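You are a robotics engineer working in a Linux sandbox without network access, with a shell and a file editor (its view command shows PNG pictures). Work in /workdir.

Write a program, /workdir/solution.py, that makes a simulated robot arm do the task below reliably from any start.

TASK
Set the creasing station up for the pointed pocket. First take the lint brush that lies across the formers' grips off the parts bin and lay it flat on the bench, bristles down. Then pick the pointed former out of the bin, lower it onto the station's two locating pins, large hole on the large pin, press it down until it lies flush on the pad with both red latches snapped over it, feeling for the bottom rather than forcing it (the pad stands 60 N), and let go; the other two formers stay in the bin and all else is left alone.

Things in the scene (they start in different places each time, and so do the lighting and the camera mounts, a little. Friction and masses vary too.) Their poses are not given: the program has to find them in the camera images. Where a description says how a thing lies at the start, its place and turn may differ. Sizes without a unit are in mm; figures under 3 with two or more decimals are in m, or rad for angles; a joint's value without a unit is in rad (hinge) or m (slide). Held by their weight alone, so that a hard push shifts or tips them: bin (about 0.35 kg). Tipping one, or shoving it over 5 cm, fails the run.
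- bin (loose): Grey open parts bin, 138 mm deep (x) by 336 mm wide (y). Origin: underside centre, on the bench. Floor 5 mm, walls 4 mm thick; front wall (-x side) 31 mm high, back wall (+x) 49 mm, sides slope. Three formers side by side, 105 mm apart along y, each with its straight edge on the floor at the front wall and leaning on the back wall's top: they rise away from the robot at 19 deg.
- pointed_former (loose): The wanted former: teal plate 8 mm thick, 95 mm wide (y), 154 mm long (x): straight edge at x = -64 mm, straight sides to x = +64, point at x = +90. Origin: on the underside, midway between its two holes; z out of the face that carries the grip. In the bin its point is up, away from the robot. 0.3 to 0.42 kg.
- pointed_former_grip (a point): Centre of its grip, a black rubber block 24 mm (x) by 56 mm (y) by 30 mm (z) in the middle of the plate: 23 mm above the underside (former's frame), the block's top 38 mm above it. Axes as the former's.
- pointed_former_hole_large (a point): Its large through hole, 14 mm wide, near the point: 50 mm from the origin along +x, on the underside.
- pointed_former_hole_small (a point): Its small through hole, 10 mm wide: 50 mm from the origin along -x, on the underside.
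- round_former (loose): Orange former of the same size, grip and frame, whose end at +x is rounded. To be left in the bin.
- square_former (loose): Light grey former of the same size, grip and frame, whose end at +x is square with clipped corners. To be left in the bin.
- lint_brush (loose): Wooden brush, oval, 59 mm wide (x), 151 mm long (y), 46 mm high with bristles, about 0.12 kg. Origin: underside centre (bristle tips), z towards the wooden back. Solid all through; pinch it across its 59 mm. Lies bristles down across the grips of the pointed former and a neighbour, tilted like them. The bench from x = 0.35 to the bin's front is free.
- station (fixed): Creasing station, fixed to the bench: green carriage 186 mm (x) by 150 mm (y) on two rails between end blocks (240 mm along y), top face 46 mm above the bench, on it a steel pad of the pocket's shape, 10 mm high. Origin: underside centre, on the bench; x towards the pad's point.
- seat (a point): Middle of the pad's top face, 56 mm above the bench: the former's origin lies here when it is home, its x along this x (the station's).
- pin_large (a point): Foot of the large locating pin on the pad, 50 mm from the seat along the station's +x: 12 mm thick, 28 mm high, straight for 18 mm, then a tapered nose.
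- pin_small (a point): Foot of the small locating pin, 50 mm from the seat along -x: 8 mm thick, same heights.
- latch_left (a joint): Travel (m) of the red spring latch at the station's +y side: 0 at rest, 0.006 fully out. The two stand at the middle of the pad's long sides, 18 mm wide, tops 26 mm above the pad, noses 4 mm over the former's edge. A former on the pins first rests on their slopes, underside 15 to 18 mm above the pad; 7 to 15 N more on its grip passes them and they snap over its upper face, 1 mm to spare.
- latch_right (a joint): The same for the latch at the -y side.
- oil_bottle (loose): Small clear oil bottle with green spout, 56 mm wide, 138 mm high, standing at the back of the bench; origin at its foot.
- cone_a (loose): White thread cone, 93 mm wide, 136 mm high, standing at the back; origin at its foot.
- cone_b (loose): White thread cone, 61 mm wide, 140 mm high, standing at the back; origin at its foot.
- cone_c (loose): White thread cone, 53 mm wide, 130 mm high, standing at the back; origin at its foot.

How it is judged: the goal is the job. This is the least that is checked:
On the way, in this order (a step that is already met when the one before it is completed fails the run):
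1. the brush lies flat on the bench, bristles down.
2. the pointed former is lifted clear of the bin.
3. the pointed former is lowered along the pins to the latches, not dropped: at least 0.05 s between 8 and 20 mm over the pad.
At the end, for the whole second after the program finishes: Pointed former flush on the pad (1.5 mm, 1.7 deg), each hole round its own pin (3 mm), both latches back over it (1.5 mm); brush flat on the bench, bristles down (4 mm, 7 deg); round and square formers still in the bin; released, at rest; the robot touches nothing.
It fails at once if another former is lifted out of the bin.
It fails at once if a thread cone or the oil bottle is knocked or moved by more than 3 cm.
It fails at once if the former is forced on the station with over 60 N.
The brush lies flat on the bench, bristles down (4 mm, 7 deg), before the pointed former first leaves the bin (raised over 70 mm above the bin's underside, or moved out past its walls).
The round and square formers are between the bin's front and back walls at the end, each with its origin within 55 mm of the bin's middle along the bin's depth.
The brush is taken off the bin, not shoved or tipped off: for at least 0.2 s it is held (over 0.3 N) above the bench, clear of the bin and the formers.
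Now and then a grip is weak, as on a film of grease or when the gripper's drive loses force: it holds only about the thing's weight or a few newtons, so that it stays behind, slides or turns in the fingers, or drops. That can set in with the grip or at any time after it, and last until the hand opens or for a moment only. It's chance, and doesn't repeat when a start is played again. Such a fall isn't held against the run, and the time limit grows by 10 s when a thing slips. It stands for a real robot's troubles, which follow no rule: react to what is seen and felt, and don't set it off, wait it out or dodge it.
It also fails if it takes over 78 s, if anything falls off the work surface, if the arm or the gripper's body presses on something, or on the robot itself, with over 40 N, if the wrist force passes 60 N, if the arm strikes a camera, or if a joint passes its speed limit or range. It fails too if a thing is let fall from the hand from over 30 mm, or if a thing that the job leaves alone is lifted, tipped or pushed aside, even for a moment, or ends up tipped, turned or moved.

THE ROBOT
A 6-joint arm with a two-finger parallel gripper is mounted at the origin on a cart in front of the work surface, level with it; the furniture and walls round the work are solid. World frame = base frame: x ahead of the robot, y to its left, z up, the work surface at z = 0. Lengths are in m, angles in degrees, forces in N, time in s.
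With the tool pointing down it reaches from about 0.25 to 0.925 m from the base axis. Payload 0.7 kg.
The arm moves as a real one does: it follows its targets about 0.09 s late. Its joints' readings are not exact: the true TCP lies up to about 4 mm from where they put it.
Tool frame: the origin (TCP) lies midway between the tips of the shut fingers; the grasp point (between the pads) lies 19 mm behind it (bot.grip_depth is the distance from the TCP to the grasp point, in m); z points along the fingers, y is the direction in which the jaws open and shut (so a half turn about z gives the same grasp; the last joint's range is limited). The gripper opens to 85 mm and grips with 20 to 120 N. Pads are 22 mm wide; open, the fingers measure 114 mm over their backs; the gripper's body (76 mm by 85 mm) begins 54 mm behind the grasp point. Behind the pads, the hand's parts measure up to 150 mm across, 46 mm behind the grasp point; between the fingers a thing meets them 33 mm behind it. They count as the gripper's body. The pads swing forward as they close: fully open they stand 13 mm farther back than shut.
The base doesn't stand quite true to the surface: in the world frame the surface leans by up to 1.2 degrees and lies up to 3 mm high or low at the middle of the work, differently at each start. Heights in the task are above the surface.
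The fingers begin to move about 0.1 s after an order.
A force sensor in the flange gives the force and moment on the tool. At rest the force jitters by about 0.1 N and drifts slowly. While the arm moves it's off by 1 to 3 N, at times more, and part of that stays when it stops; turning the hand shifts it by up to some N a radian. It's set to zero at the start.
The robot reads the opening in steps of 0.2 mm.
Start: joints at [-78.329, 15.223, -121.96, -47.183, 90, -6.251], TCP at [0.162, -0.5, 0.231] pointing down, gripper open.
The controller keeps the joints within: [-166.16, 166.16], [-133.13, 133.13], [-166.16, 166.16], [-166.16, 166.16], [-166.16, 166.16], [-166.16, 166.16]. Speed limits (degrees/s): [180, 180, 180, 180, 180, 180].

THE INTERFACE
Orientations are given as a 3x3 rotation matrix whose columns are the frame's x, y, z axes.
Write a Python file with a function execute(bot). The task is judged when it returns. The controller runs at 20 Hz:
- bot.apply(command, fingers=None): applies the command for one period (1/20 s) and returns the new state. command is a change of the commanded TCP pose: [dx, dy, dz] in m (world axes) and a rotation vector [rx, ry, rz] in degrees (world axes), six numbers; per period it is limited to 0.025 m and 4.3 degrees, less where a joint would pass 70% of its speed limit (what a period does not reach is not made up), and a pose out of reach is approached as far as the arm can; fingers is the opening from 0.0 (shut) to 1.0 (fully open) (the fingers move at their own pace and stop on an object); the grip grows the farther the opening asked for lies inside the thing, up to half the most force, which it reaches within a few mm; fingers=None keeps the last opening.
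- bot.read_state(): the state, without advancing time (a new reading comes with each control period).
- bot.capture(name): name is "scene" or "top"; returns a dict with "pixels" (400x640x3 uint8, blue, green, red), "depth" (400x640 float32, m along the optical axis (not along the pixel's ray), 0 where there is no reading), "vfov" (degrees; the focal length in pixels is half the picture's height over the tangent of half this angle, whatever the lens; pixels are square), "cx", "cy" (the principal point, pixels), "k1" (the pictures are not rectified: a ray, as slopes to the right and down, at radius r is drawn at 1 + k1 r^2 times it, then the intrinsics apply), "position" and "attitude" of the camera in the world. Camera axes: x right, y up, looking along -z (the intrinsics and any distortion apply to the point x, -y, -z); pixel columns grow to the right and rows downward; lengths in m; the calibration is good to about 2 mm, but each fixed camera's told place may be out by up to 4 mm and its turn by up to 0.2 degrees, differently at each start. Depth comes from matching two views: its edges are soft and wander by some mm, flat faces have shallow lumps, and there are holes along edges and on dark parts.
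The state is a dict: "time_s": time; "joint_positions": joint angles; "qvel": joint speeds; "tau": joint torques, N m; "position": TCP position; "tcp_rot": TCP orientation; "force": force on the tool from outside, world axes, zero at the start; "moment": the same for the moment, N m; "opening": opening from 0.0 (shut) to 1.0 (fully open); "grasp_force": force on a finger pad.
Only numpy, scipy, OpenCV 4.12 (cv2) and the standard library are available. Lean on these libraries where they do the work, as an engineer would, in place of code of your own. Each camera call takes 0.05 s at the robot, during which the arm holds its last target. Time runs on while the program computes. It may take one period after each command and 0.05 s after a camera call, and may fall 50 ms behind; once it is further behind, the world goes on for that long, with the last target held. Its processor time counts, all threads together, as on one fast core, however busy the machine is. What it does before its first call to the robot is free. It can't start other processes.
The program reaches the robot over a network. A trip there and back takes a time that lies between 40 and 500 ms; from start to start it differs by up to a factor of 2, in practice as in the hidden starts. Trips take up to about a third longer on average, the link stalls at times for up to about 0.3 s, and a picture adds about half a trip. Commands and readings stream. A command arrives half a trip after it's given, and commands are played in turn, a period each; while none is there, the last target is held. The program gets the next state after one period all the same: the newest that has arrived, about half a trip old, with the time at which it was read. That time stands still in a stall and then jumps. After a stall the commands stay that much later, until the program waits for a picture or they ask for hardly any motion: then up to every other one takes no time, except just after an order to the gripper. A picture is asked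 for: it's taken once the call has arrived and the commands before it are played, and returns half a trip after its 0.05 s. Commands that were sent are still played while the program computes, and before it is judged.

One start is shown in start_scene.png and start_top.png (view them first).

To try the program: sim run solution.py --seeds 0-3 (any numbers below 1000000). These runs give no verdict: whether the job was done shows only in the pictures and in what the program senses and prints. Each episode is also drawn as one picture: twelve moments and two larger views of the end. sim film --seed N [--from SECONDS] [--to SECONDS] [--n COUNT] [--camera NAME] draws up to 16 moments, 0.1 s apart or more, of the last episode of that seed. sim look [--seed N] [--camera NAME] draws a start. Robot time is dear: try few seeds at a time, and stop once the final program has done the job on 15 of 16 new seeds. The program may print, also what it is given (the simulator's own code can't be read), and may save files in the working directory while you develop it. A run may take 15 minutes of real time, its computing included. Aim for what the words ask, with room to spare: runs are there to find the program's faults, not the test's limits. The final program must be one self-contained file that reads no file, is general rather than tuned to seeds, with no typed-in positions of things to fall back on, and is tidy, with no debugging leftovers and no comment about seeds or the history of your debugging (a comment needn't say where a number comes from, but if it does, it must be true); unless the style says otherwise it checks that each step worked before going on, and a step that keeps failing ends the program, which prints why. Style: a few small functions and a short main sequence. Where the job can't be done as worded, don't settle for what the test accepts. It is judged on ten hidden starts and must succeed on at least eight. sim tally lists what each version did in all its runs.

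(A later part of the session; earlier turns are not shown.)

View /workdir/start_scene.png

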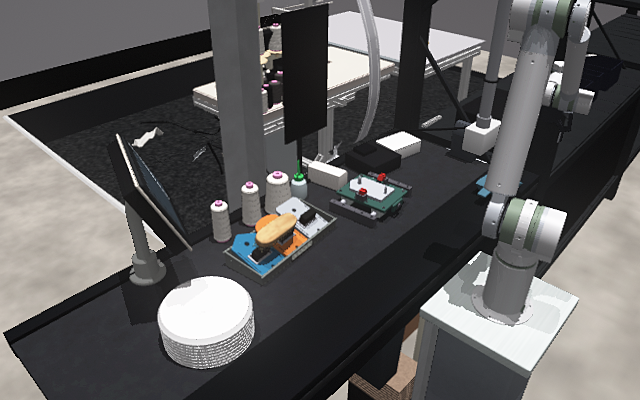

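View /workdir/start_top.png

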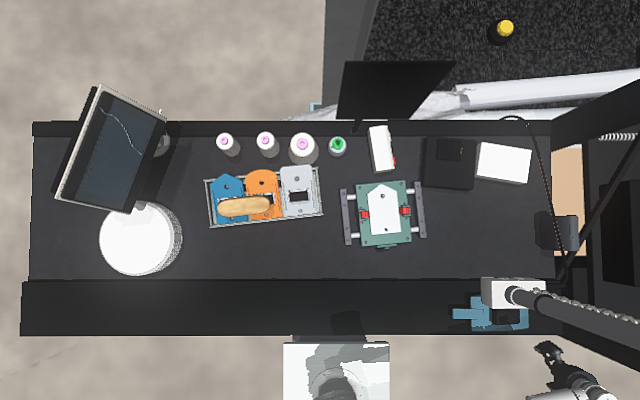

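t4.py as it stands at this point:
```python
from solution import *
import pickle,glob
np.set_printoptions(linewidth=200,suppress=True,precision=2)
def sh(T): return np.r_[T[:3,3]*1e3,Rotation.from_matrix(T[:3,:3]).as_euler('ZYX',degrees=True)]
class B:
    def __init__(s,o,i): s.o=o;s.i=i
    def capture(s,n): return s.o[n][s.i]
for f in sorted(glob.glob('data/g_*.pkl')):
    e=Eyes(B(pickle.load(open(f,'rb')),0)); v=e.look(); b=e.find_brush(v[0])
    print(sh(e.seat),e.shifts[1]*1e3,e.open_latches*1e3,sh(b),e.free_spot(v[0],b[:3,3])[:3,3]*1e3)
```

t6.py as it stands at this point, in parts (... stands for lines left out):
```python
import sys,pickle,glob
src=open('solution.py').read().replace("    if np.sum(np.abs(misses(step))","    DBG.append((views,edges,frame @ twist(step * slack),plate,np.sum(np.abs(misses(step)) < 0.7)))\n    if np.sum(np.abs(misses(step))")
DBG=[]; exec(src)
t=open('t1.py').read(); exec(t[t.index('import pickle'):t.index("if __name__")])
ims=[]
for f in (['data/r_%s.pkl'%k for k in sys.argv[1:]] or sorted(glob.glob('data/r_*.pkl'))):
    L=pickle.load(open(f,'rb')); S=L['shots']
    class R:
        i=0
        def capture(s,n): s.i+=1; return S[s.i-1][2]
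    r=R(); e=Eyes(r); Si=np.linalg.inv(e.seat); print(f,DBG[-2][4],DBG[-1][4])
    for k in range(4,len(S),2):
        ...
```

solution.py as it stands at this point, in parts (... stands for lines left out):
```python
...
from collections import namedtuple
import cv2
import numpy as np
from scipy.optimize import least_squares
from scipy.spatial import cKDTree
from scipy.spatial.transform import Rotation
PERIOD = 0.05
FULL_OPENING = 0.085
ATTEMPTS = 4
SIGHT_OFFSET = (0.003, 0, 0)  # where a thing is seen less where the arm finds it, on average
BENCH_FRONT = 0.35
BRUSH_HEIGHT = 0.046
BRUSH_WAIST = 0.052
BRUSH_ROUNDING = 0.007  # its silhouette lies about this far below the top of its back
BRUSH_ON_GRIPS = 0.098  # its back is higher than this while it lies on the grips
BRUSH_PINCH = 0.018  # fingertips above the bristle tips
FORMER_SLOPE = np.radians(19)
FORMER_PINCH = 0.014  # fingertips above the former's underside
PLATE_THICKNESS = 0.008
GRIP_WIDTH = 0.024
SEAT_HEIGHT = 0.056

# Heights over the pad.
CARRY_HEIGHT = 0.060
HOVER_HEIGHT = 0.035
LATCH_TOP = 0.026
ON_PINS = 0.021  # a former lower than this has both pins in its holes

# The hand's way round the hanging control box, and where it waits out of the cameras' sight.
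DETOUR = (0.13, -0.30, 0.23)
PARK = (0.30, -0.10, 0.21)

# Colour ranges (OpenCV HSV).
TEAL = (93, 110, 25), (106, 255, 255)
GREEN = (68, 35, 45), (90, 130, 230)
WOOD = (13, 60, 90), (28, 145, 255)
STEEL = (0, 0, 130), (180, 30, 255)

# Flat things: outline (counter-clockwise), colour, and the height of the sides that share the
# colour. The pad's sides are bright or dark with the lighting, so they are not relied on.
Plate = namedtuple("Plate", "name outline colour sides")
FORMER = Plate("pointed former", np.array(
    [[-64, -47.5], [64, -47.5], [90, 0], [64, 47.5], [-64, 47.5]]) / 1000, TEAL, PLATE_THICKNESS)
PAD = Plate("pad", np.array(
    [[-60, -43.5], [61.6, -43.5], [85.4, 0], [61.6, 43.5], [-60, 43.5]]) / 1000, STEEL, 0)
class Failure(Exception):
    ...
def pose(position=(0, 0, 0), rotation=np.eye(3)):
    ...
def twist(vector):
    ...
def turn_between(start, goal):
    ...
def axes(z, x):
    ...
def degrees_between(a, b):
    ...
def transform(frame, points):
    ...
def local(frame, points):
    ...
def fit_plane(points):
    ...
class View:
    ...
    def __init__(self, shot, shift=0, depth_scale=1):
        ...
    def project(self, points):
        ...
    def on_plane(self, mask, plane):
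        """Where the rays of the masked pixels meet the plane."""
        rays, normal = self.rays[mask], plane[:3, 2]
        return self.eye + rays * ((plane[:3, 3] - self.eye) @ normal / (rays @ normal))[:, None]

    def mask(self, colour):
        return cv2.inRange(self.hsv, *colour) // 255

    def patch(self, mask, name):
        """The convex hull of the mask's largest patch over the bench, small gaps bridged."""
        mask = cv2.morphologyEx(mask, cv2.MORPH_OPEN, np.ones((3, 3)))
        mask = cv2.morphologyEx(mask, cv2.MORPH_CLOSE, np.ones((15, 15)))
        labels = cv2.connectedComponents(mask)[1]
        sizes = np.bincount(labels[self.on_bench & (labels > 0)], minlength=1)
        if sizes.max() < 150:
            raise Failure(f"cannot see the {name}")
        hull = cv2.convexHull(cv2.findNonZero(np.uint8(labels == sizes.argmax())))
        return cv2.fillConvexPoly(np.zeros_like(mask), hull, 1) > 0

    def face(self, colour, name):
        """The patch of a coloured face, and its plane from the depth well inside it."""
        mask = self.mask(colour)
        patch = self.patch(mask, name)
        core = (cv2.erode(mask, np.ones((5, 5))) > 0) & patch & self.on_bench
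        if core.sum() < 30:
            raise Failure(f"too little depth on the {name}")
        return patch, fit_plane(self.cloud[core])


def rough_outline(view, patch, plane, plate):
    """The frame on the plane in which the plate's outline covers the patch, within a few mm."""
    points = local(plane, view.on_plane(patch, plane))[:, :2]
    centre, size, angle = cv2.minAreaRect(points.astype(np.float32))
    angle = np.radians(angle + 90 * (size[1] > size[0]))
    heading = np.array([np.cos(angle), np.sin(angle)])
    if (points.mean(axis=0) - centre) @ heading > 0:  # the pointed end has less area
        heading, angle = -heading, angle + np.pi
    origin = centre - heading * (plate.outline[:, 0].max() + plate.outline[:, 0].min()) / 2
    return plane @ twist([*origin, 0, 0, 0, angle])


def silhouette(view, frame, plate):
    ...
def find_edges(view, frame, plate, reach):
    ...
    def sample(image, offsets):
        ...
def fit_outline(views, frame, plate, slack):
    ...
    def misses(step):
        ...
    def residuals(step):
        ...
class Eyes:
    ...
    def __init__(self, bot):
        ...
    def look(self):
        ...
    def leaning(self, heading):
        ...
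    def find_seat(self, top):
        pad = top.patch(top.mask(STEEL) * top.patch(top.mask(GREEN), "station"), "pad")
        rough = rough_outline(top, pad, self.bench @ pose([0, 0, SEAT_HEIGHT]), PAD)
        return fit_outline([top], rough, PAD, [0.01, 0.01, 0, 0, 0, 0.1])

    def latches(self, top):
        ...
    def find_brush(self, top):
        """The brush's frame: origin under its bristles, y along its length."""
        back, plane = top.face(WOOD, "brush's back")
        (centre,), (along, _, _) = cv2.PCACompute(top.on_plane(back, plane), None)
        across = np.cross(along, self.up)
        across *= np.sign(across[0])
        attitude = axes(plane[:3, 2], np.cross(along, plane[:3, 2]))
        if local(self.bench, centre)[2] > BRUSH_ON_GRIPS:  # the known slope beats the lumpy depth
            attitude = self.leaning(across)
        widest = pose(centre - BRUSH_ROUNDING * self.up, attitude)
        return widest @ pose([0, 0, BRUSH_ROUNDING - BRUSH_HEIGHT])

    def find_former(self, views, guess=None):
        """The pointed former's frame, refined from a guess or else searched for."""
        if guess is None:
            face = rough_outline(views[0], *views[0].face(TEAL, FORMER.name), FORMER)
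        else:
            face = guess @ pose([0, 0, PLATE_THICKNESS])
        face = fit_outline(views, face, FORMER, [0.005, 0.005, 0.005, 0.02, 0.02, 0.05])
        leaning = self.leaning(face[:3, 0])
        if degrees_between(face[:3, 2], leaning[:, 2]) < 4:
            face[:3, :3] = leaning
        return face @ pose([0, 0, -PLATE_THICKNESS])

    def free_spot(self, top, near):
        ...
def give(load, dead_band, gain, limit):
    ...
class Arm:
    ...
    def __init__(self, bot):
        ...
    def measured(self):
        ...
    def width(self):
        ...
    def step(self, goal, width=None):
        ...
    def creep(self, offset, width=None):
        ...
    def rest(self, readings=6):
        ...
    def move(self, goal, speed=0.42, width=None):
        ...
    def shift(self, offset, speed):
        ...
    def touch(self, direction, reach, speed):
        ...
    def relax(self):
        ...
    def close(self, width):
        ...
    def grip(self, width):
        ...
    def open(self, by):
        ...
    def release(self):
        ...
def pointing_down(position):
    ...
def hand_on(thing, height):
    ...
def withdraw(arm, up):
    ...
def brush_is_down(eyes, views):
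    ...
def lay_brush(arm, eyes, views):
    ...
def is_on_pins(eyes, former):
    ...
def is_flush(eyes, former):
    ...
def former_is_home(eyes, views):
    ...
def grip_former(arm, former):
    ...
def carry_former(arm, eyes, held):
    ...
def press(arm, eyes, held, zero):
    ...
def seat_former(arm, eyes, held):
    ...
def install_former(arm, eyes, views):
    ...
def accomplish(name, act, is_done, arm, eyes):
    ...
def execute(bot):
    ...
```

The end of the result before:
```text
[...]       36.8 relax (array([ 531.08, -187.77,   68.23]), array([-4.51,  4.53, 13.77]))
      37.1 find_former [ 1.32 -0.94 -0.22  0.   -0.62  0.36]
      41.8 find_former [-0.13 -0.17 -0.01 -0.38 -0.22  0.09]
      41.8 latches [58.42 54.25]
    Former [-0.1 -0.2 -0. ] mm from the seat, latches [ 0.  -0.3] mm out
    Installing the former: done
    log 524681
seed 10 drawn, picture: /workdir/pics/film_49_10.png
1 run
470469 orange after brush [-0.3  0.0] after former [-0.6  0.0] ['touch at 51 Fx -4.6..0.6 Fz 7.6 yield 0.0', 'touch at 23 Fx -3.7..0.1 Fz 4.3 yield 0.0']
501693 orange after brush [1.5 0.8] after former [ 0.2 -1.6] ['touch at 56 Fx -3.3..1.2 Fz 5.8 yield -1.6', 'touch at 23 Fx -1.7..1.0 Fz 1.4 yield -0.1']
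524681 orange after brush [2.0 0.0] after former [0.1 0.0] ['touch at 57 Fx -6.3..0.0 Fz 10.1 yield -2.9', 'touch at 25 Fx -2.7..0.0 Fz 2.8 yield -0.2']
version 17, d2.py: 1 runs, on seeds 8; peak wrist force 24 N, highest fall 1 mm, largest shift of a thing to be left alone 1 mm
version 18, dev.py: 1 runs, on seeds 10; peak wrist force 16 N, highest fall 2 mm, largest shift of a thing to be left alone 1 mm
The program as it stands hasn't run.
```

```bash
cd /workdir; mkdir -p looks; for s in 106 110 111 $(seq 300 329); do for c in top scene; do p=$(sim look --seed $s --camera $c | grep -o '/workdir[^ ]*png'); cp $p looks/${c}_$s.png; done; done; python3 - <<'E'
import cv2,glob,numpy as np
from solution import *
ims=[]
for f in sorted(glob.glob('looks/top_*')):
    r=[]
    for g,sl in((f,np.s_[165:270,330:450]),(f.replace('top','scene'),np.s_[150:240,320:440])):
        im=cv2.imread(g); h=cv2.cvtColor(im,cv2.COLOR_BGR2HSV)[sl]
        m=cv2.morphologyEx(cv2.inRange(h,*GREEN),cv2.MORPH_OPEN,np.ones((3,3))); gr=h[m>0]
        hull=cv2.fillConvexPoly(np.zeros_like(m),cv2.convexHull(cv2.findNonZero(m)),1)
        p=cv2.erode(np.uint8((hull>0)&(h[...,1]<45)&(h[...,2]>70)&(m==0)),np.ones((5,5)))>0
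        r.append('pad V %s S %s | green n%d H%s S%s V%s'%(np.percentile(h[p][:,2],[5,50]).round(),np.percentile(h[p][:,1],95).round(),len(gr),*[np.percentile(gr[:,i],[10,90]).round() for i in range(3)]) if p.any() else 'none')
    print(f[10:13],*r)
    ims.append(cv2.imread(f)[150:280,185:450])
cv2.imwrite('a.png',np.vstack([np.hstack(ims[i:i+6]) for i in range(0,30,6)]))
E
```

View /workdir/a.png

```text
106 pad V [152. 162.] S 11.0 | green n1495 H[81. 83.] S[66. 82.] V[ 77. 122.] pad V [116. 150.] S 10.0 | green n635 H[81. 83.] S[78. 96.] V[ 57. 109.]
110 pad V [166. 221.] S 5.0 | green n1607 H[80. 81.] S[69. 84.] V[ 79. 118.] pad V [134. 209.] S 4.0 | green n671 H[79. 81.] S[74. 96.] V[ 64. 120.]
111 pad V [186. 226.] S 7.0 | green n1617 H[79. 81.] S[64. 78.] V[ 79. 121.] pad V [174. 231.] S 16.0 | green n627 H[76. 78.] S[71. 89.] V[ 62. 118.]
300 pad V [226. 236.] S 3.0 | green n1486 H[78. 80.] S[55. 64.] V[106. 142.] pad V [134. 238.] S 5.0 | green n646 H[80. 82.] S[77. 96.] V[ 57. 119.]
301 pad V [202. 229.] S 3.0 | green n1570 H[80. 82.] S[68. 81.] V[ 81. 124.] pad V [155. 229.] S 5.0 | green n665 H[79. 82.] S[54. 81.] V[ 59. 116.]
302 pad V [244. 244.] S 3.0 | green n1554 H[73. 75.] S[52. 65.] V[124. 174.] pad V [119. 239.] S 23.0 | green n606 H[76. 78.] S[76. 94.] V[ 81. 116.]
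303 pad V [244. 245.] S 5.0 | green n1641 H[82. 84.] S[63. 78.] V[ 99. 151.] pad V [239. 240.] S 5.0 | green n561 H[82. 83.] S[84. 98.] V[ 76. 119.]
304 pad V [230. 232.] S 4.0 | green n1499 H[81. 83.] S[56. 67.] V[102. 138.] pad V [140. 231.] S 9.0 | green n654 H[79. 81.] S[53. 82.] V[ 58. 117.]
305 pad V [251. 252.] S 2.0 | green n1533 H[83. 85.] S[57. 69.] V[134. 183.] pad V [229. 229.] S 8.0 | green n673 H[82. 84.] S[76. 97.] V[ 74. 108.]
306 pad V [236. 238.] S 2.0 | green n1459 H[78. 81.] S[53. 64.] V[115. 149.] pad V [115. 231.] S 10.0 | green n655 H[79. 81.] S[75. 96.] V[ 73. 113.]
307 pad V [162. 167.] S 3.0 | green n1480 H[80. 82.] S[54. 71.] V[ 86. 126.] pad V [131. 159.] S 10.0 | green n642 H[80. 82.] S[66. 87.] V[ 54. 112.]
308 pad V [240. 241.] S 2.0 | green n1568 H[79. 80.] S[63. 76.] V[108. 143.] pad V [156. 235.] S 9.0 | green n648 H[79. 80.] S[72. 96.] V[ 57. 113.]
309 pad V [240. 241.] S 2.0 | green n1539 H[78. 80.] S[61. 74.] V[107. 146.] pad V [134. 228.] S 6.0 | green n665 H[79. 81.] S[77. 97.] V[ 58. 106.]
310 pad V [210. 226.] S 5.0 | green n1574 H[81. 83.] S[70. 83.] V[ 85. 123.] pad V [152. 227.] S 6.0 | green n682 H[81. 83.] S[ 81. 102.] V[ 59. 108.]
311 pad V [157. 231.] S 7.0 | green n1527 H[81. 83.] S[60. 76.] V[ 87. 127.] pad V [121. 230.] S 10.0 | green n636 H[81. 83.] S[54. 80.] V[ 58. 115.]
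312 pad V [244. 246.] S 6.0 | green n1591 H[82. 84.] S[60. 75.] V[107. 154.] pad V [139. 236.] S 11.0 | green n602 H[81. 83.] S[ 84. 100.] V[ 78. 114.]
313 pad V [240. 243.] S 3.0 | green n1543 H[81. 82.] S[56. 70.] V[109. 156.] pad V [117. 236.] S 12.0 | green n654 H[81. 83.] S[73. 98.] V[ 72. 114.]
314 pad V [236. 238.] S 1.0 | green n1509 H[78. 80.] S[51. 64.] V[116. 154.] pad V [137. 228.] S 6.0 | green n627 H[80. 83.] S[57. 83.] V[ 55. 110.]
315 pad V [248. 249.] S 1.0 | green n1545 H[75. 77.] S[43. 53.] V[128. 181.] pad V [216. 217.] S 13.0 | green n519 H[76. 78.] S[86. 95.] V[71. 96.]
316 pad V [210. 229.] S 4.0 | green n1591 H[81. 83.] S[62. 78.] V[ 80. 124.] pad V [158. 211.] S 4.0 | green n558 H[80. 82.] S[80. 96.] V[ 61. 101.]
317 pad V [242. 244.] S 9.0 | green n1433 H[74. 76.] S[51. 61.] V[119. 151.] pad V [109. 225.] S 28.0 | green n543 H[74. 76.] S[73. 88.] V[ 74. 104.]
318 pad V [238. 239.] S 2.0 | green n1498 H[85. 86.] S[54. 65.] V[123. 181.] pad V [232. 233.] S 9.0 | green n670 H[82. 84.] S[ 86. 104.] V[ 71. 109.]
319 pad V [244. 246.] S 2.0 | green n1598 H[81. 83.] S[55. 70.] V[107. 163.] pad V [230. 231.] S 3.0 | green n649 H[80. 81.] S[68. 94.] V[ 75. 111.]
320 pad V [245. 246.] S 3.0 | green n1609 H[75. 78.] S[50. 64.] V[117. 169.] pad V [186. 230.] S 18.0 | green n373 H[76. 77.] S[83. 94.] V[ 75. 104.]
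321 pad V [242. 244.] S 2.0 | green n1496 H[81. 82.] S[59. 74.] V[108. 154.] pad V [127. 219.] S 7.0 | green n526 H[79. 81.] S[84. 99.] V[ 74. 100.]
322 pad V [243. 243.] S 3.0 | green n1585 H[73. 76.] S[46. 58.] V[115. 171.] pad V [240. 241.] S 12.0 | green n500 H[76. 78.] S[81. 91.] V[ 82. 116.]
323 pad V [237. 239.] S 2.0 | green n1517 H[81. 82.] S[58. 72.] V[ 97. 147.] pad V [183. 231.] S 7.0 | green n624 H[81. 83.] S[62. 86.] V[ 63. 112.]
324 pad V [240. 241.] S 2.0 | green n1584 H[80. 81.] S[64. 78.] V[109. 152.] pad V [115. 227.] S 5.0 | green n559 H[79. 81.] S[68. 91.] V[ 75. 109.]
325 pad V [230. 232.] S 3.0 | green n1602 H[81. 83.] S[61. 73.] V[ 99. 134.] pad V [140. 230.] S 6.0 | green n697 H[79. 81.] S[57. 86.] V[ 56. 117.]
326 pad V [242. 244.] S 2.0 | green n1585 H[80. 82.] S[59. 73.] V[107. 152.] pad V [127. 233.] S 8.0 | green n647 H[81. 83.] S[ 83. 100.] V[ 72. 113.]
327 pad V [240. 242.] S 5.0 | green n1523 H[82. 84.] S[61. 74.] V[101. 146.] pad V [230. 238.] S 11.0 | green n595 H[83. 84.] S[78. 96.] V[ 77. 115.]
328 pad V [239. 240.] S 1.0 | green n1647 H[79. 81.] S[63. 75.] V[ 96. 142.] pad V [133. 232.] S 4.0 | green n595 H[80. 82.] S[80. 98.] V[ 64. 112.]
329 pad V [235. 238.] S 2.0 | green n1561 H[79. 82.] S[50. 59.] V[111. 154.] pad V [146. 229.] S 10.0 | green n623 H[77. 79.] S[53. 80.] V[ 59. 112.]
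```

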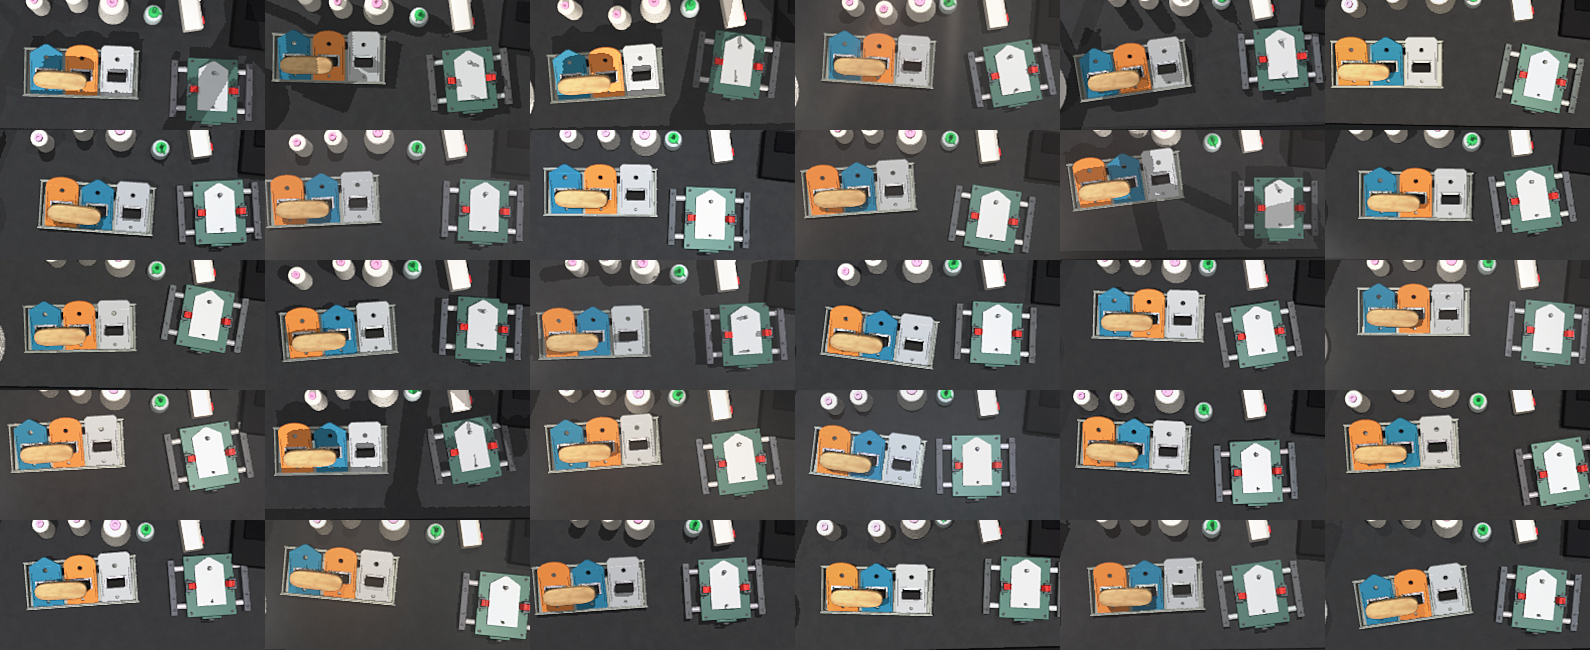

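```bash
cd /workdir; sed -i 's/^STEEL = (0, 0, 130)/STEEL = (0, 0, 110)/; s/^GREEN = (68, 35, 45)/GREEN = (66, 32, 45)/' solution.py; python3 - <<'E'
import cv2,glob,numpy as np
from solution import *
ims=[]
for f in sorted(glob.glob('looks/top_*')):
    im=cv2.imread(f); v=View.__new__(View); v.hsv=cv2.cvtColor(im,cv2.COLOR_BGR2HSV); v.on_bench=np.zeros((400,640),bool); v.on_bench[150:275,180:460]=1
    w=v.patch(v.mask(WOOD),'w'); pad=v.patch(v.mask(STEEL)*v.patch(v.mask(GREEN),'g'),'p')
    R=lambda m: np.round(sorted(cv2.minAreaRect(cv2.findNonZero(np.uint8(m)))[1]),1)
    t=cv2.erode(cv2.inRange(v.hsv,(90,70,40),(110,255,255))*v.on_bench.astype(np.uint8),np.ones((3,3)))>0
    t[:,330:]=0
    o=cv2.erode(cv2.inRange(v.hsv,(5,100,40),(22,255,255))*(v.on_bench&~w).astype(np.uint8),np.ones((3,3)))>0
    print(f[10:13],'wood',R(w),np.percentile(v.hsv[w][:,1],[5,95]),'pad',R(pad),'teal S',np.percentile(v.hsv[t][:,1],[10,50]),'orange S',np.percentile(v.hsv[o][:,1],[5,50]))
E
python3 t4.py
```

```text
106 wood [19. 53.] [ 89. 119.] pad [30. 49.] teal S [161. 165.] orange S [161. 170.]
110 wood [17. 51.] [105. 126.] pad [31.  49.3] teal S [168. 172.] orange S [178. 181.]
111 wood [19. 62.] [ 93. 142.] pad [31.6 49.5] teal S [149.1 167. ] orange S [144. 181.]
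300 wood [18. 51.] [ 95. 119.] pad [30.7 49.3] teal S [116. 145.] orange S [157. 167.]
301 wood [19.1 52. ] [ 95. 125.] pad [30.9 48.9] teal S [169. 172.] orange S [177. 179.]
302 wood [17. 52.] [ 95. 134.] pad [30.8 48.6] teal S [166. 168.] orange S [171.15 174.  ]
303 wood [19.3 53.7] [ 95.  122.3] pad [31. 49.] teal S [172. 174.] orange S [173. 175.]
304 wood [19. 52.] [ 90. 115.] pad [30. 49.] teal S [129.4 146. ] orange S [157. 169.]
305 wood [17. 51.] [ 85. 121.] pad [30. 49.] teal S [173. 175.] orange S [169. 170.]
306 wood [18. 51.] [100. 121.] pad [31.  49.8] teal S [136. 149.] orange S [168. 172.]
307 wood [18.6 51.1] [ 96. 123.] pad [29. 48.] teal S [130. 134.] orange S [168. 171.]
308 wood [18. 51.] [ 99. 128.] pad [31.1 49.8] teal S [169. 171.] orange S [174. 176.]
309 wood [17. 51.] [101. 127.] pad [30.7 48.5] teal S [171. 173.] orange S [177. 178.]
310 wood [18.7 53.7] [ 98. 123.] pad [31. 49.] teal S [172. 173.] orange S [175. 177.]
311 wood [18. 52.] [ 94. 117.] pad [30.6 48.6] teal S [157. 159.] orange S [164. 171.]
312 wood [18.7 53. ] [ 93. 121.] pad [30. 48.] teal S [171. 173.] orange S [172. 174.]
313 wood [17. 51.] [ 97. 124.] pad [30.6 49. ] teal S [161. 163.] orange S [164. 168.]
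314 wood [17. 51.] [ 99. 123.] pad [30.9 48.8] teal S [149. 152.] orange S [166. 168.]
315 wood [19.5 52.7] [ 97.5 127. ] pad [31.6 50.3] teal S [149. 152.] orange S [165. 168.]
316 wood [19. 52.] [ 92. 127.] pad [30.8 49.5] teal S [164. 170.] orange S [168. 181.]
317 wood [19. 51.] [100. 128.] pad [30.8 49.6] teal S [140.  144.5] orange S [163. 165.]
318 wood [18.9 52.7] [ 88.   110.85] pad [29. 48.] teal S [146. 154.] orange S [163. 166.]
319 wood [18. 52.] [ 97.  124.6] pad [31. 49.] teal S [163. 165.] orange S [169. 171.]
320 wood [18. 52.] [103. 132.] pad [31.2 50.1] teal S [169. 171.] orange S [176. 177.]
321 wood [18. 51.] [ 95. 125.] pad [30.2 48.5] teal S [164. 167.] orange S [164. 168.]
322 wood [19.5 53. ] [101. 126.] pad [31.6 50.4] teal S [135. 141.] orange S [163. 166.]
323 wood [19. 51.] [101.3 125. ] pad [30.3 49.1] teal S [172. 174.] orange S [179. 180.]
324 wood [17. 51.] [ 90. 126.] pad [30. 49.] teal S [173. 175.] orange S [172. 173.]
325 wood [19. 52.] [ 96. 121.] pad [31.1 49.8] teal S [146. 158.] orange S [172. 175.]
326 wood [18.9 52.6] [ 98. 124.] pad [31.  49.3] teal S [171.9 174. ] orange S [175. 177.]
327 wood [18.4 50.8] [ 97. 121.] pad [30.3 48.2] teal S [173. 175.] orange S [177. 178.]
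328 wood [19. 53.] [ 98.  127.8] pad [31.3 49.7] teal S [170. 171.] orange S [174. 176.]
329 wood [19.6 53.4] [ 94. 115.] pad [30. 49.] teal S [135.2 144. ] orange S [144. 165.]
Traceback (most recent call last):
  File "/workdir/t4.py", line 10, in <module>
    print(sh(e.seat),e.shifts[1]*1e3,e.open_latches*1e3,sh(b),e.free_spot(v[0],b[:3,3])[:3,3]*1e3)
                                     ^^^^^^^^^^^^^^
AttributeError: 'Eyes' object has no attribute 'open_latches'
```

```bash
cd /workdir; python3 - <<'E'
s=open('solution.py').read()
def rep(a,b):
    global s
    assert a in s,a
    s=s.replace(a,b)
rep('''    def patch(self, mask, name):
        """The convex hull of the mask's largest patch over the bench, small gaps bridged."""''','''    def patch(self, mask, name, gap=15):
        """The convex hull of the mask's largest patch over the bench, bridging gaps (pixels)."""''')
rep("np.ones((15, 15))","np.ones((gap, gap))")
rep("def face(self, colour, name):","def face(self, colour, name, gap=15):")
rep("patch = self.patch(mask, name)","patch = self.patch(mask, name, gap)")
rep('''top.face(WOOD, "brush's back")''','''top.face(WOOD, "brush's back", gap=1)''')
rep("(93, 110, 25)","(93, 95, 25)")
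open('solution.py','w').write(s)
import cv2,glob,numpy as np
from solution import *
for f in sorted(glob.glob('looks/top_*')):
    v=View.__new__(View); v.hsv=cv2.cvtColor(cv2.imread(f),cv2.COLOR_BGR2HSV); v.on_bench=np.zeros((400,640),bool); v.on_bench[150:275,180:460]=1
    print(np.round(sorted(cv2.minAreaRect(cv2.findNonZero(np.uint8(v.patch(v.mask(WOOD),'w',1))))[1])),end='')
E
echo; sed -i 's/open_latches/resting_latches/' t4.py; python3 t4.py; python3 t6.py | grep -v edges; awk 'length>100' solution.py
```

```text
[19. 53.][17. 51.][19. 62.][18. 51.][19. 52.][17. 52.][19. 54.][19. 52.][17. 51.][18. 51.][19. 51.][18. 51.][17. 51.][19. 54.][18. 52.][19. 53.][17. 51.][17. 51.][20. 53.][19. 52.][19. 51.][19. 53.][18. 52.][18. 52.][18. 51.][19. 53.][19. 51.][17. 51.][19. 52.][19. 53.][18. 51.][19. 53.][20. 53.]
[ 551.59 -171.29   55.46    6.45   -1.17    0.1 ] [-5.33 -1.36  0.51] [58.46 54.39] [506.01 287.46  62.1   -0.31 -20.15   0.25] [393.03 300.01  -1.85]
[ 538.76 -147.85   53.78    8.96   -0.13    1.04] [-5.51 -1.32 -1.57] [57.86 54.54] [539.19 288.2   66.99  -3.04 -18.91   1.1 ] [420.   309.95   6.23]
[ 506.74 -180.16   51.77    4.4    -0.24    1.  ] [-2.04 -1.14  6.45] [59.22 54.63] [506.81 293.7   66.55  -7.53 -19.03   1.09] [390.   319.96   4.3 ]
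[ 532.45 -185.28   53.98   10.98   -0.18    0.7 ] [0.38 1.66 2.7 ] [58.28 54.75] [522.55 303.24  66.85  -9.16 -18.93   0.76] [393.   309.98   4.03]
[ 525.09 -173.23   59.5    10.39    0.69   -0.04] [-5.72 -0.36 -3.71] [58.39 54.07] [567.78 257.13  63.96  -5.14 -18.34  -0.23] [420.01 260.     3.52]
[ 554.35 -153.69   55.98   -5.18    0.92   -0.02] [-4.35 -0.71 -0.08] [58.64 54.54] [501.96 268.9   65.52   8.48 -18.1    0.21] [396.02 100.     2.83]
data/r_470469.pkl 125 59
4 True [ 22.65 184.84  24.73  -1.15 -19.     0.  ] 216
6 True [ 22.72 184.76  24.78  -1.11 -19.     0.  ] 216
8 False [-3.08 -1.33 61.68 -0.27 -0.91 -1.85] 189
10 False [-0.63  0.17 35.7   0.32 -0.45  1.47] 185
12 False [ 0.66 -1.73 -0.16  0.47 -0.48 -0.69] 166
14 True [-0.6  -0.36  0.03 -0.   -0.4  -0.25] 225
data/r_501693.pkl 124 59
4 True [  4.89 336.66  27.23   4.73 -19.    -0.  ] 223
6 True [  4.87 336.69  27.25   4.83 -19.     0.  ] 223
8 False [ 1.   -0.25 63.15  0.27 -0.77 -0.62] 190
10 False [-0.37 -0.29 35.44  0.08 -0.25 -0.08] 190
12 False [ 1.55 -0.49  0.34  0.02 -0.63 -0.21] 167
14 True [ 0.94 -0.46  0.39 -0.22 -0.51 -0.19] 222
data/r_524681.pkl 123 59
4 True [  9.05 256.47  25.99  -5.66 -19.     0.  ] 228
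6 True [  9.01 256.47  25.92  -5.62 -19.     0.  ] 228
8 False [-0.56 -1.21 60.11  0.69 -1.03 -0.55] 193
10 False [ 0.83 -1.12 35.49  0.31 -0.16  0.5 ] 188
12 False [ 1.24 -0.8  -0.11  0.03 -0.45 -0.01] 165
14 True [-0.24 -0.26  0.07 -0.26 -0.19 -0.22] 216
```

```bash
cd /workdir; python3 - <<'E'
import cv2,numpy as np
from solution import *
im=cv2.imread('looks/top_111.png')[205:255,195:285]; h=cv2.cvtColor(im,cv2.COLOR_BGR2HSV); m=cv2.inRange(h,*WOOD)
cv2.imwrite('a.png',cv2.resize(np.hstack([im,cv2.cvtColor(m,8)]),None,fx=9,fy=9,interpolation=0))
np.set_printoptions(linewidth=220); print(h[30,58:85].T)
E
```

View /workdir/a.png

```text
[[ 17  17  17  17  16  17  17  17  17  17  17  16  15  18  20  19  19  19  19  19  19  19  20  15  18  13  14]
 [118 117 119 119 119 118 119 120 121 121 120 119 148 147 140 141 141 141 141 141 141 140 139 147 142 154  58]
 [234 233 234 233 232 233 234 232 231 232 234 217 244 255 255 255 254 254 254 254 254 254 255 248 255 249 118]]
```

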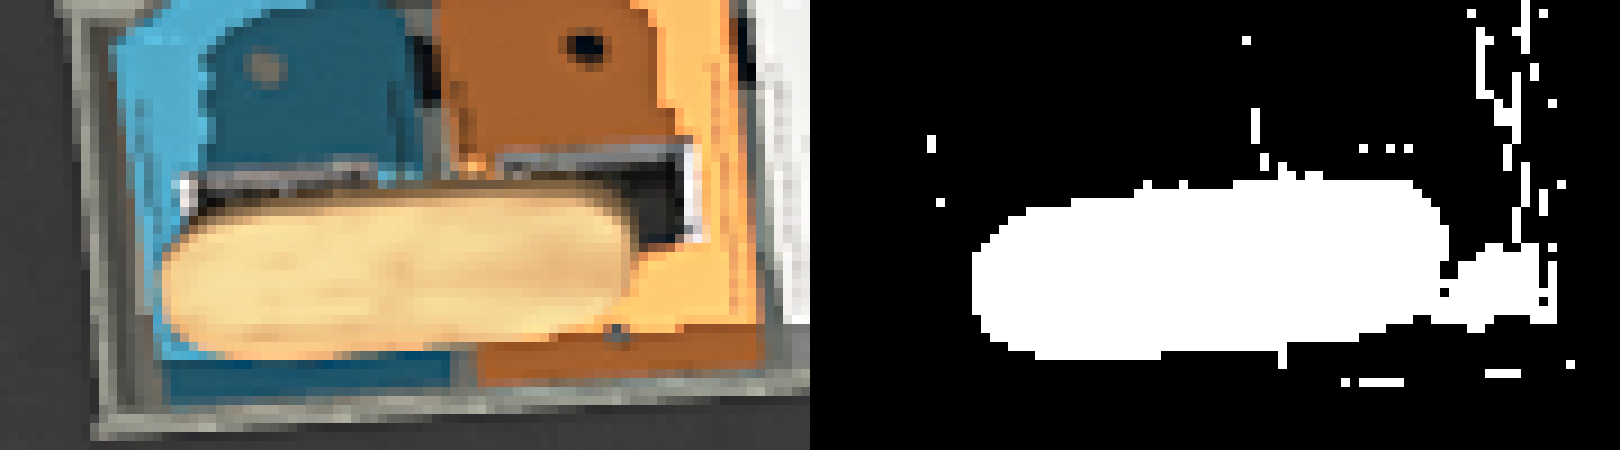

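```bash
cd /workdir; python3 - <<'E'
s=open('solution.py').read()
def rep(a,b):
    global s
    assert a in s,a
    s=s.replace(a,b)
a=s.index('    def patch(');b=s.index('def rough_outline')
s=s[:a]+'''    def patches(self, mask, name, gap=15):
        """Convex hulls of the mask's patches over the bench, largest first; gaps are bridged."""
        mask = cv2.morphologyEx(mask, cv2.MORPH_OPEN, np.ones((3, 3)))
        mask = cv2.morphologyEx(mask, cv2.MORPH_CLOSE, np.ones((gap, gap)))
        labels = cv2.connectedComponents(mask)[1]
        sizes = np.bincount(labels[self.on_bench & (labels > 0)], minlength=1)
        hulls = [cv2.convexHull(cv2.findNonZero(np.uint8(labels == label)))
                 for label in np.argsort(-sizes) if sizes[label] > 300]
        if not hulls:
            raise Failure(f"cannot see the {name}")
        return [cv2.fillConvexPoly(np.zeros_like(mask), hull, 1) > 0 for hull in hulls]

    def face_plane(self, mask):
        """The plane of a face, from the depth well inside its mask."""
        core = (cv2.erode(np.uint8(mask), np.ones((5, 5))) > 0) & self.on_bench
        if core.sum() < 30:
            raise Failure("too little depth to tell how a thing lies")
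        return fit_plane(self.cloud[core])


'''+s[b:]
rep('''        pad = top.patch(top.mask(STEEL) * top.patch(top.mask(GREEN), "station"), "pad")
''','''        carriage = top.patches(top.mask(GREEN), "station")[0]
        pad = top.patches(top.mask(STEEL) * carriage, "pad")[0]
''')
rep('''        """The brush's frame: origin under its bristles, y along its length."""
        back, plane = top.face(WOOD, "brush's back", gap=1)
''','''        """The brush's frame: origin under its bristles, y along its length.

        In bright light the orange former looks like wood, but the brush is above it or in front.
        """
        wood = top.mask(WOOD)
        high = wood * (top.on_bench & (local(self.bench, top.cloud)[..., 2] > FORMERS_TOP))
        if high.sum() > 400:
            wood *= cv2.dilate(high, np.ones((7, 7)))
        back = min(top.patches(wood, "brush's back", gap=1),
                   key=lambda patch: top.on_plane(patch, self.bench)[:, 0].mean())
        plane = top.face_plane(back)
''')
rep('''            face = rough_outline(views[0], *views[0].face(TEAL, FORMER.name), FORMER)
''','''            top = views[0]
            patch = top.patches(top.mask(TEAL), FORMER.name)[0]
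            face = rough_outline(top, patch, top.face_plane(top.mask(TEAL) * patch), FORMER)
''')
rep("FORMER_PINCH =","FORMERS_TOP = 0.080  # the formers in the bin stay well below this\nFORMER_PINCH =")
open('solution.py','w').write(s)
E
python3 t4.py; python3 t6.py | grep -v edges | head -8; cat > t10.py <<'E'
from solution import *
import pickle,glob
np.set_printoptions(linewidth=200,suppress=True,precision=2)
def sh(T): return np.r_[T[:3,3]*1e3,Rotation.from_matrix(T[:3,:3]).as_euler('ZYX',degrees=True)]
for f in sorted(glob.glob('data/r_*.pkl')):
    S=pickle.load(open(f,'rb'))['shots']
    class R:
        i=0
        def capture(s,n): s.i+=1; return S[s.i-1][2]
    r=R(); e=Eyes(r)
    for k in (2,4):
        r.i=k; v=e.look()[0]; a=sh(e.find_brush(v))
        v.hsv[v.mask(((8,146,90),(20,255,255)))>0]=(19,130,255)
        print(a,sh(e.find_brush(v))-a)
E
python3 t10.py; awk 'length>100' solution.py
```

```text
[ 551.59 -171.29   55.46    6.45   -1.17    0.1 ] [-5.33 -1.36  0.51] [58.46 54.39] [506.   287.5   61.92  -0.29 -20.15   0.25] [393.03 300.01  -1.85]
[ 538.76 -147.85   53.78    8.96   -0.13    1.04] [-5.51 -1.32 -1.57] [57.86 54.54] [539.2  288.22  66.87  -3.04 -18.91   1.1 ] [420.   309.95   6.23]
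[ 506.74 -180.16   51.77    4.4    -0.24    1.  ] [-2.04 -1.14  6.45] [59.22 54.63] [506.81 293.73  66.41  -7.53 -19.03   1.09] [390.   319.96   4.3 ]
[ 532.45 -185.28   53.98   10.98   -0.18    0.7 ] [0.38 1.66 2.7 ] [58.28 54.75] [522.55 303.27  66.65  -9.17 -18.93   0.76] [393.   309.98   4.03]
[ 525.09 -173.23   59.5    10.39    0.69   -0.04] [-5.72 -0.36 -3.71] [58.39 54.07] [567.78 257.15  63.86  -5.14 -18.34  -0.23] [420.01 260.     3.52]
[ 554.35 -153.69   55.98   -5.18    0.92   -0.02] [-4.35 -0.71 -0.08] [58.64 54.54] [501.96 268.91  65.41   8.46 -18.1    0.21] [396.02 100.     2.83]
data/r_470469.pkl 125 59
4 True [ 22.65 184.84  24.73  -1.15 -19.     0.  ] 216
6 True [ 22.72 184.76  24.78  -1.11 -19.     0.  ] 216
8 False [-3.08 -1.33 61.68 -0.27 -0.91 -1.85] 189
10 False [-0.63  0.17 35.7   0.32 -0.45  1.47] 185
12 False [ 0.66 -1.73 -0.16  0.47 -0.48 -0.69] 166
14 True [-0.6  -0.36  0.03 -0.   -0.4  -0.25] 225
data/r_501693.pkl 124 59
[563.   238.76  65.68  -4.39 -19.95   0.55] [-0.53  5.28 -0.75  0.91 -0.01 -0.02]
[419.85 240.57  -0.31  -0.3    1.32  -1.02] [0. 0. 0. 0. 0. 0.]
[547.97 284.23  61.36   6.54 -18.74  -0.04] [ 0.19 -4.85 -0.61 -2.84 -0.   -0.01]
[422.49 280.88   2.18  -0.43   0.77   0.48] [0. 0. 0. 0. 0. 0.]
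[554.44 303.63  66.68  -6.43 -18.29   0.57] [-0.36  7.68 -0.84  2.95 -0.03  0.04]
[420.22 303.16   4.55  -1.49   0.18   1.27] [0. 0. 0. 0. 0. 0.]
```

```bash
cd /workdir; sim run solution.py --seeds 200-207 | grep -v "drawn\|printed\|tilted 19"
```

```text
seed 200: ran (43.54 s, 0.92 s of it while the program computed)
  peaks (forces smoothed over 0.04 s; joint_speed as a share of its limit): {'wrist_N': 22.26, 'joint_speed': 0.42}
    Brush 0 mm above the bench, tilted 4 degrees
    Laying the brush down: done
    Former [ 0.9 -0.8  0.1] mm from the seat, latches [-0.4  0.1] mm out
    Installing the former: done
seed 201: ran (41.99 s, 0.87 s of it while the program computed)
  peaks (forces smoothed over 0.04 s; joint_speed as a share of its limit): {'wrist_N': 15.56, 'joint_speed': 0.46}
    Brush -1 mm above the bench, tilted 3 degrees
    Laying the brush down: done
    Former [-0.5 -0.5  0.4] mm from the seat, latches [-0.9 -0. ] mm out
    Installing the former: done
seed 202: ran (42.39 s, 0.88 s of it while the program computed)
  peaks (forces smoothed over 0.04 s; joint_speed as a share of its limit): {'wrist_N': 21.36, 'joint_speed': 0.51}
    Brush 0 mm above the bench, tilted 5 degrees
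    Laying the brush down: done
    Former [ 0.4 -0.5  1. ] mm from the seat, latches [-0.2 -0. ] mm out
    Installing the former: done
seed 203: ran (41.5 s, 0.92 s of it while the program computed)
  peaks (forces smoothed over 0.04 s; joint_speed as a share of its limit): {'wrist_N': 19.5, 'joint_speed': 0.47}
    Brush 0 mm above the bench, tilted 3 degrees
    Laying the brush down: done
    Former [ 0.3 -0.2  0.4] mm from the seat, latches [-0.3 -1.3] mm out
    Installing the former: done
seed 204: ran (42.38 s, 0.89 s of it while the program computed)
  peaks (forces smoothed over 0.04 s; joint_speed as a share of its limit): {'wrist_N': 23.1, 'joint_speed': 0.42}
    Brush -2 mm above the bench, tilted 1 degrees
    Laying the brush down: done
    Former [ 0.2 -0.5  0.1] mm from the seat, latches [-0.2 -0.2] mm out
    Installing the former: done
seed 205: ran (42.33 s, 0.91 s of it while the program computed)
  peaks (forces smoothed over 0.04 s; joint_speed as a share of its limit): {'wrist_N': 22.47, 'joint_speed': 0.42}
    Brush -1 mm above the bench, tilted 4 degrees
    Laying the brush down: done
    Former [ 1.1 -0.4  0.9] mm from the seat, latches [0.  0.4] mm out
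    Installing the former: done
seed 206: ran (42.45 s, 0.98 s of it while the program computed)
  peaks (forces smoothed over 0.04 s; joint_speed as a share of its limit): {'wrist_N': 20.05, 'joint_speed': 0.42}
    Brush -2 mm above the bench, tilted 7 degrees
    Laying the brush down: done
    Former [ 0.3 -0.6  0.5] mm from the seat, latches [ 0.1 -0.4] mm out
    Installing the former: done
seed 207: ran (41.69 s, 0.96 s of it while the program computed)
  peaks (forces smoothed over 0.04 s; joint_speed as a share of its limit): {'wrist_N': 16.69, 'joint_speed': 0.5}
    Brush -1 mm above the bench, tilted 1 degrees
    Laying the brush down: done
    Former [ 0.6 -0.8  0.9] mm from the seat, latches [-0.1 -0.4] mm out
    Installing the former: done
8 run
```

```bash
cd /workdir; sim run solution.py --seeds 208-215 | grep -v "drawn\|printed\|tilted 19"; sim tally | tail -2; python3 - <<'E'
import cv2,glob,numpy as np
ims=[]
for s in range(200,216):
    im=cv2.imread(sorted(glob.glob('/workdir/pics/film_*_%d.png'%s))[0])
    t=cv2.resize(im[810:1030,770:1060],None,fx=1.65,fy=1.65,interpolation=cv2.INTER_CUBIC); cv2.putText(t,str(s),(4,18),0,.6,(0,255,255),2); ims.append(t)
cv2.imwrite('/workdir/a.png',np.vstack([np.hstack(ims[i:i+4]) for i in range(0,16,4)]))
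E
```

View /workdir/a.png

```text
seed 208: ran (43.6 s, 0.77 s of it while the program computed)
  peaks (forces smoothed over 0.04 s; joint_speed as a share of its limit): {'wrist_N': 24.8, 'joint_speed': 0.44}
    Brush -1 mm above the bench, tilted 1 degrees
    Laying the brush down: done
    Former [ 0.6 -0.7  0.5] mm from the seat, latches [-0.  -0.2] mm out
    Installing the former: done
seed 209: ran (44.28 s, 0.93 s of it while the program computed)
  peaks (forces smoothed over 0.04 s; joint_speed as a share of its limit): {'wrist_N': 22.38, 'joint_speed': 0.44}
    Brush -3 mm above the bench, tilted 1 degrees
    Laying the brush down: done
    Weak grip (9 N): gripping again
    Former [ 0.6 -0.5  0.1] mm from the seat, latches [-0.   0.2] mm out
    Installing the former: done
seed 210: ran (42.05 s, 0.95 s of it while the program computed)
  peaks (forces smoothed over 0.04 s; joint_speed as a share of its limit): {'wrist_N': 18.28, 'joint_speed': 0.49}
    Brush -2 mm above the bench, tilted 4 degrees
    Laying the brush down: done
    Former [ 1.  -0.7 -0.1] mm from the seat, latches [ 0.1 -0. ] mm out
    Installing the former: done
seed 211: ran (42.64 s, 1.01 s of it while the program computed)
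  peaks (forces smoothed over 0.04 s; joint_speed as a share of its limit): {'wrist_N': 19.79, 'joint_speed': 0.46}
    Brush -2 mm above the bench, tilted 6 degrees
    Laying the brush down: done
    Former [ 0.6 -0.8  0.2] mm from the seat, latches [-0.1 -0.2] mm out
    Installing the former: done
seed 212: ran (42.76 s, 0.88 s of it while the program computed)
  peaks (forces smoothed over 0.04 s; joint_speed as a share of its limit): {'wrist_N': 17.87, 'joint_speed': 0.45}
    Brush -1 mm above the bench, tilted 4 degrees
    Laying the brush down: done
    Former [-0.6  0.1  1.4] mm from the seat, latches [-0.1 -0.4] mm out
    Installing the former: done
seed 213: ran (41.8 s, 0.92 s of it while the program computed)
  peaks (forces smoothed over 0.04 s; joint_speed as a share of its limit): {'wrist_N': 23.86, 'joint_speed': 0.54}
    Brush 1 mm above the bench, tilted 2 degrees
    Laying the brush down: done
    Former [ 1.1 -0.6  0.1] mm from the seat, latches [-0.   0.3] mm out
    Installing the former: done
seed 214: ran (40.89 s, 0.92 s of it while the program computed)
  peaks (forces smoothed over 0.04 s; joint_speed as a share of its limit): {'wrist_N': 18.1, 'joint_speed': 0.61}
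    Brush -2 mm above the bench, tilted 1 degrees
    Laying the brush down: done
    Former [ 0.6 -0.5  0.4] mm from the seat, latches [-0.3 -0.1] mm out
    Installing the former: done
seed 215: ran (46.0 s, 1.0 s of it while the program computed)
  peaks (forces smoothed over 0.04 s; joint_speed as a share of its limit): {'wrist_N': 22.52, 'joint_speed': 0.42}
    Brush -1 mm above the bench, tilted 2 degrees
    Laying the brush down: done
    Weak grip (9 N): gripping again
    Former [-0.2 -0.2  0.6] mm from the seat, latches [ 0.  -0.1] mm out
    Installing the former: done
8 run
version 18, dev.py: 1 runs, on seeds 10; peak wrist force 16 N, highest fall 2 mm, largest shift of a thing to be left alone 1 mm
version 19, solution.py as it stands: 16 runs, on seeds 200-215; peak wrist force 25 N, highest fall 3 mm, largest shift of a thing to be left alone 2 mm
```

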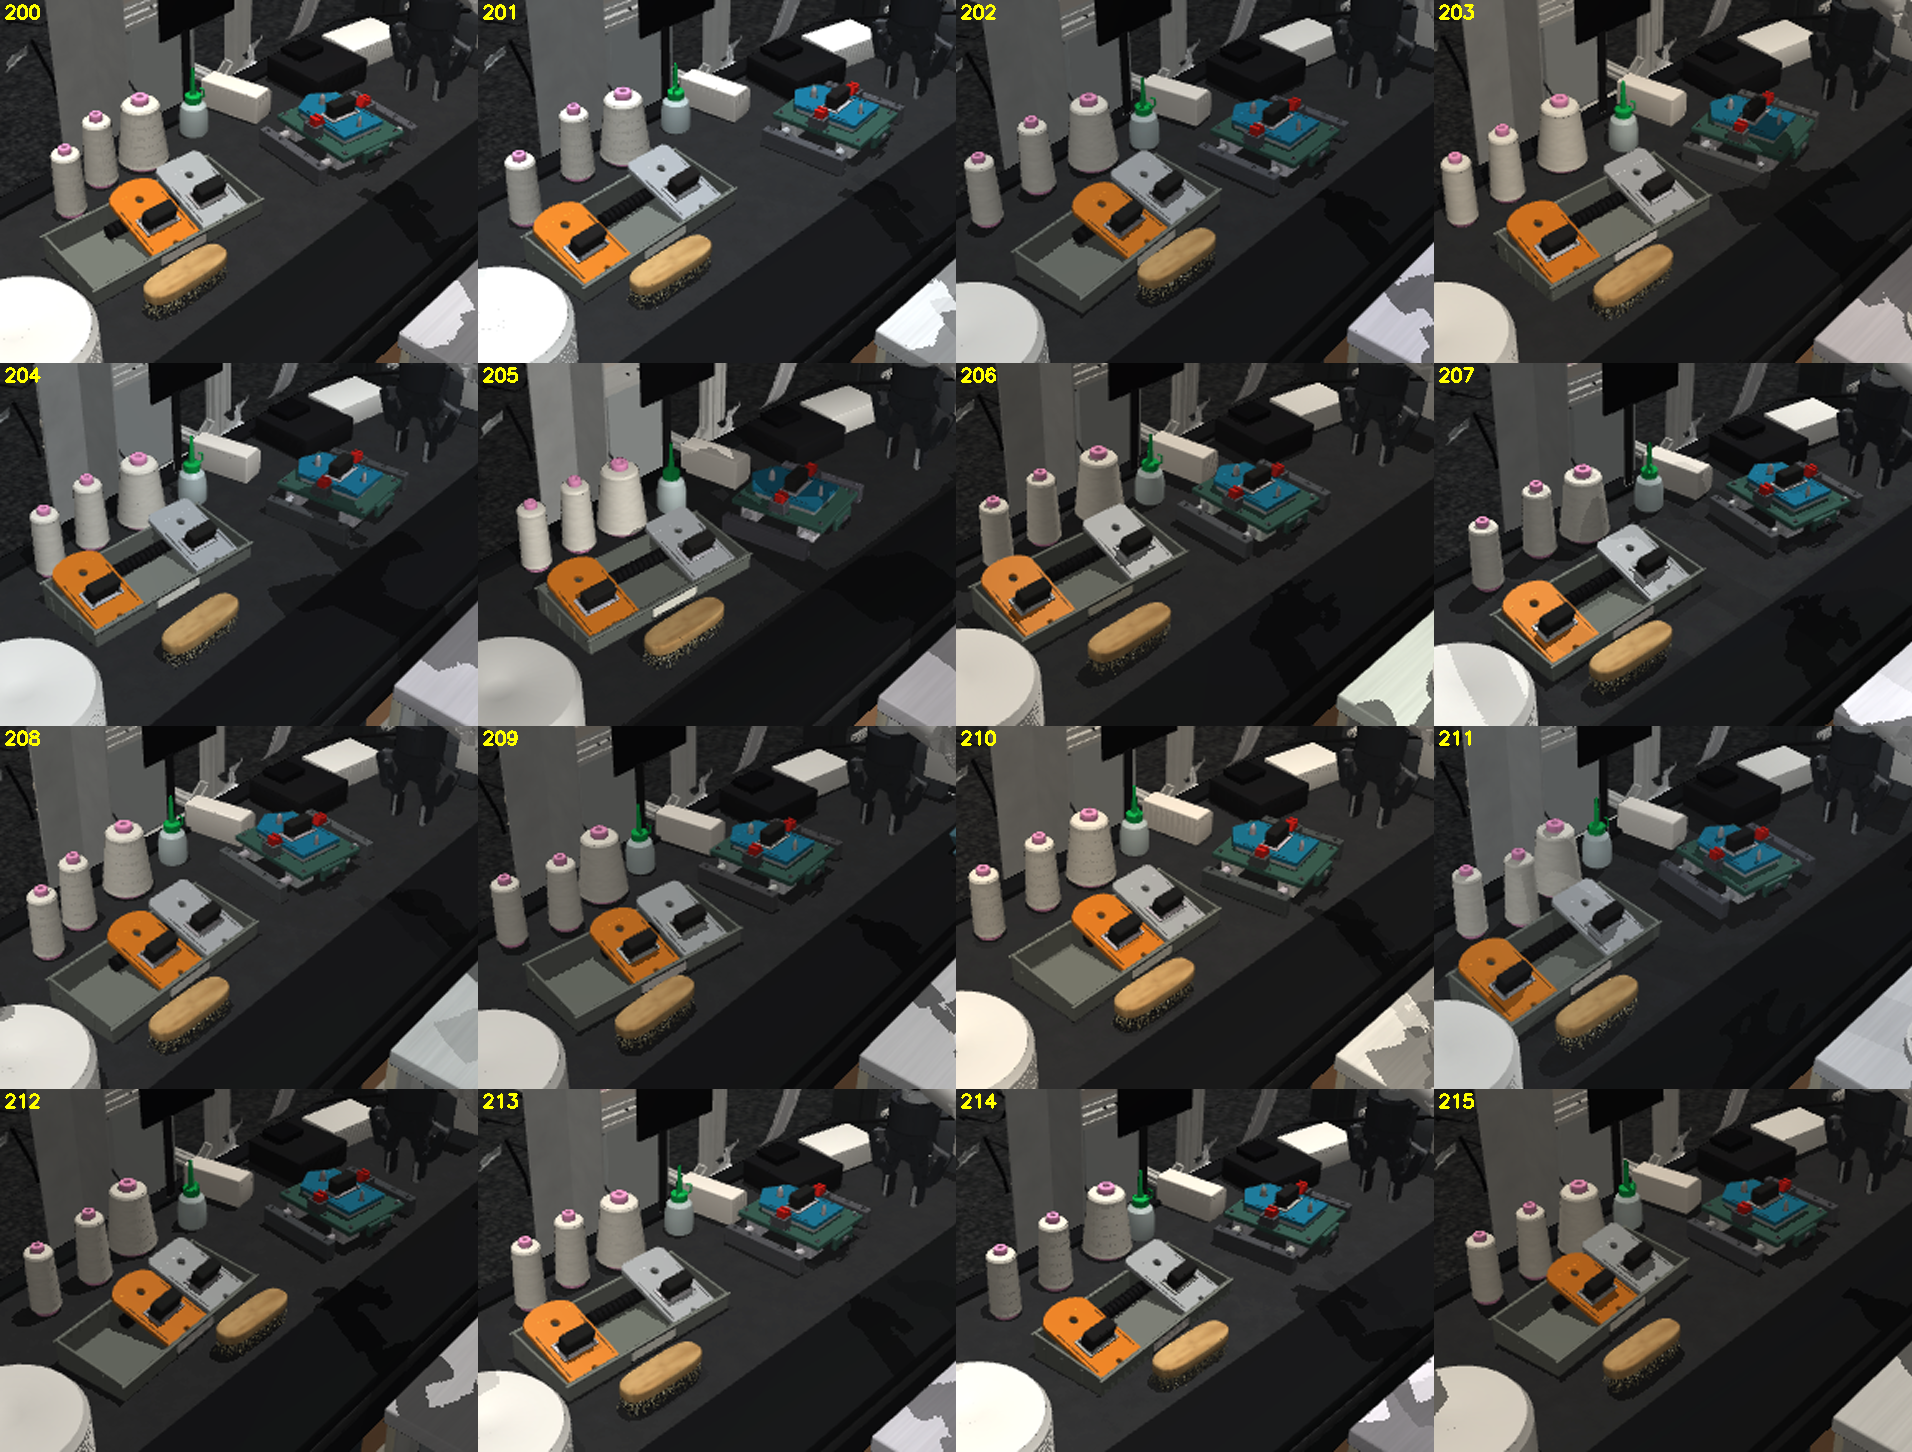

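```bash
cd /workdir; rm -rf data looks __pycache__ a.png b.png d[123].py dev.py grab.py inj*.py logw.py p[12].py t[0-9]*.py tr.py v*.py; ls; grep -n -i "seed\|DBG\|pickle\|[^.f ]open(" solution.py; sim tally | tail -1
```

```text
pics
solution.py
start_scene.png
start_top.png
version 19, solution.py as it stands: 16 runs, on seeds 200-215; peak wrist force 25 N, highest fall 3 mm, largest shift of a thing to be left alone 2 mm
```

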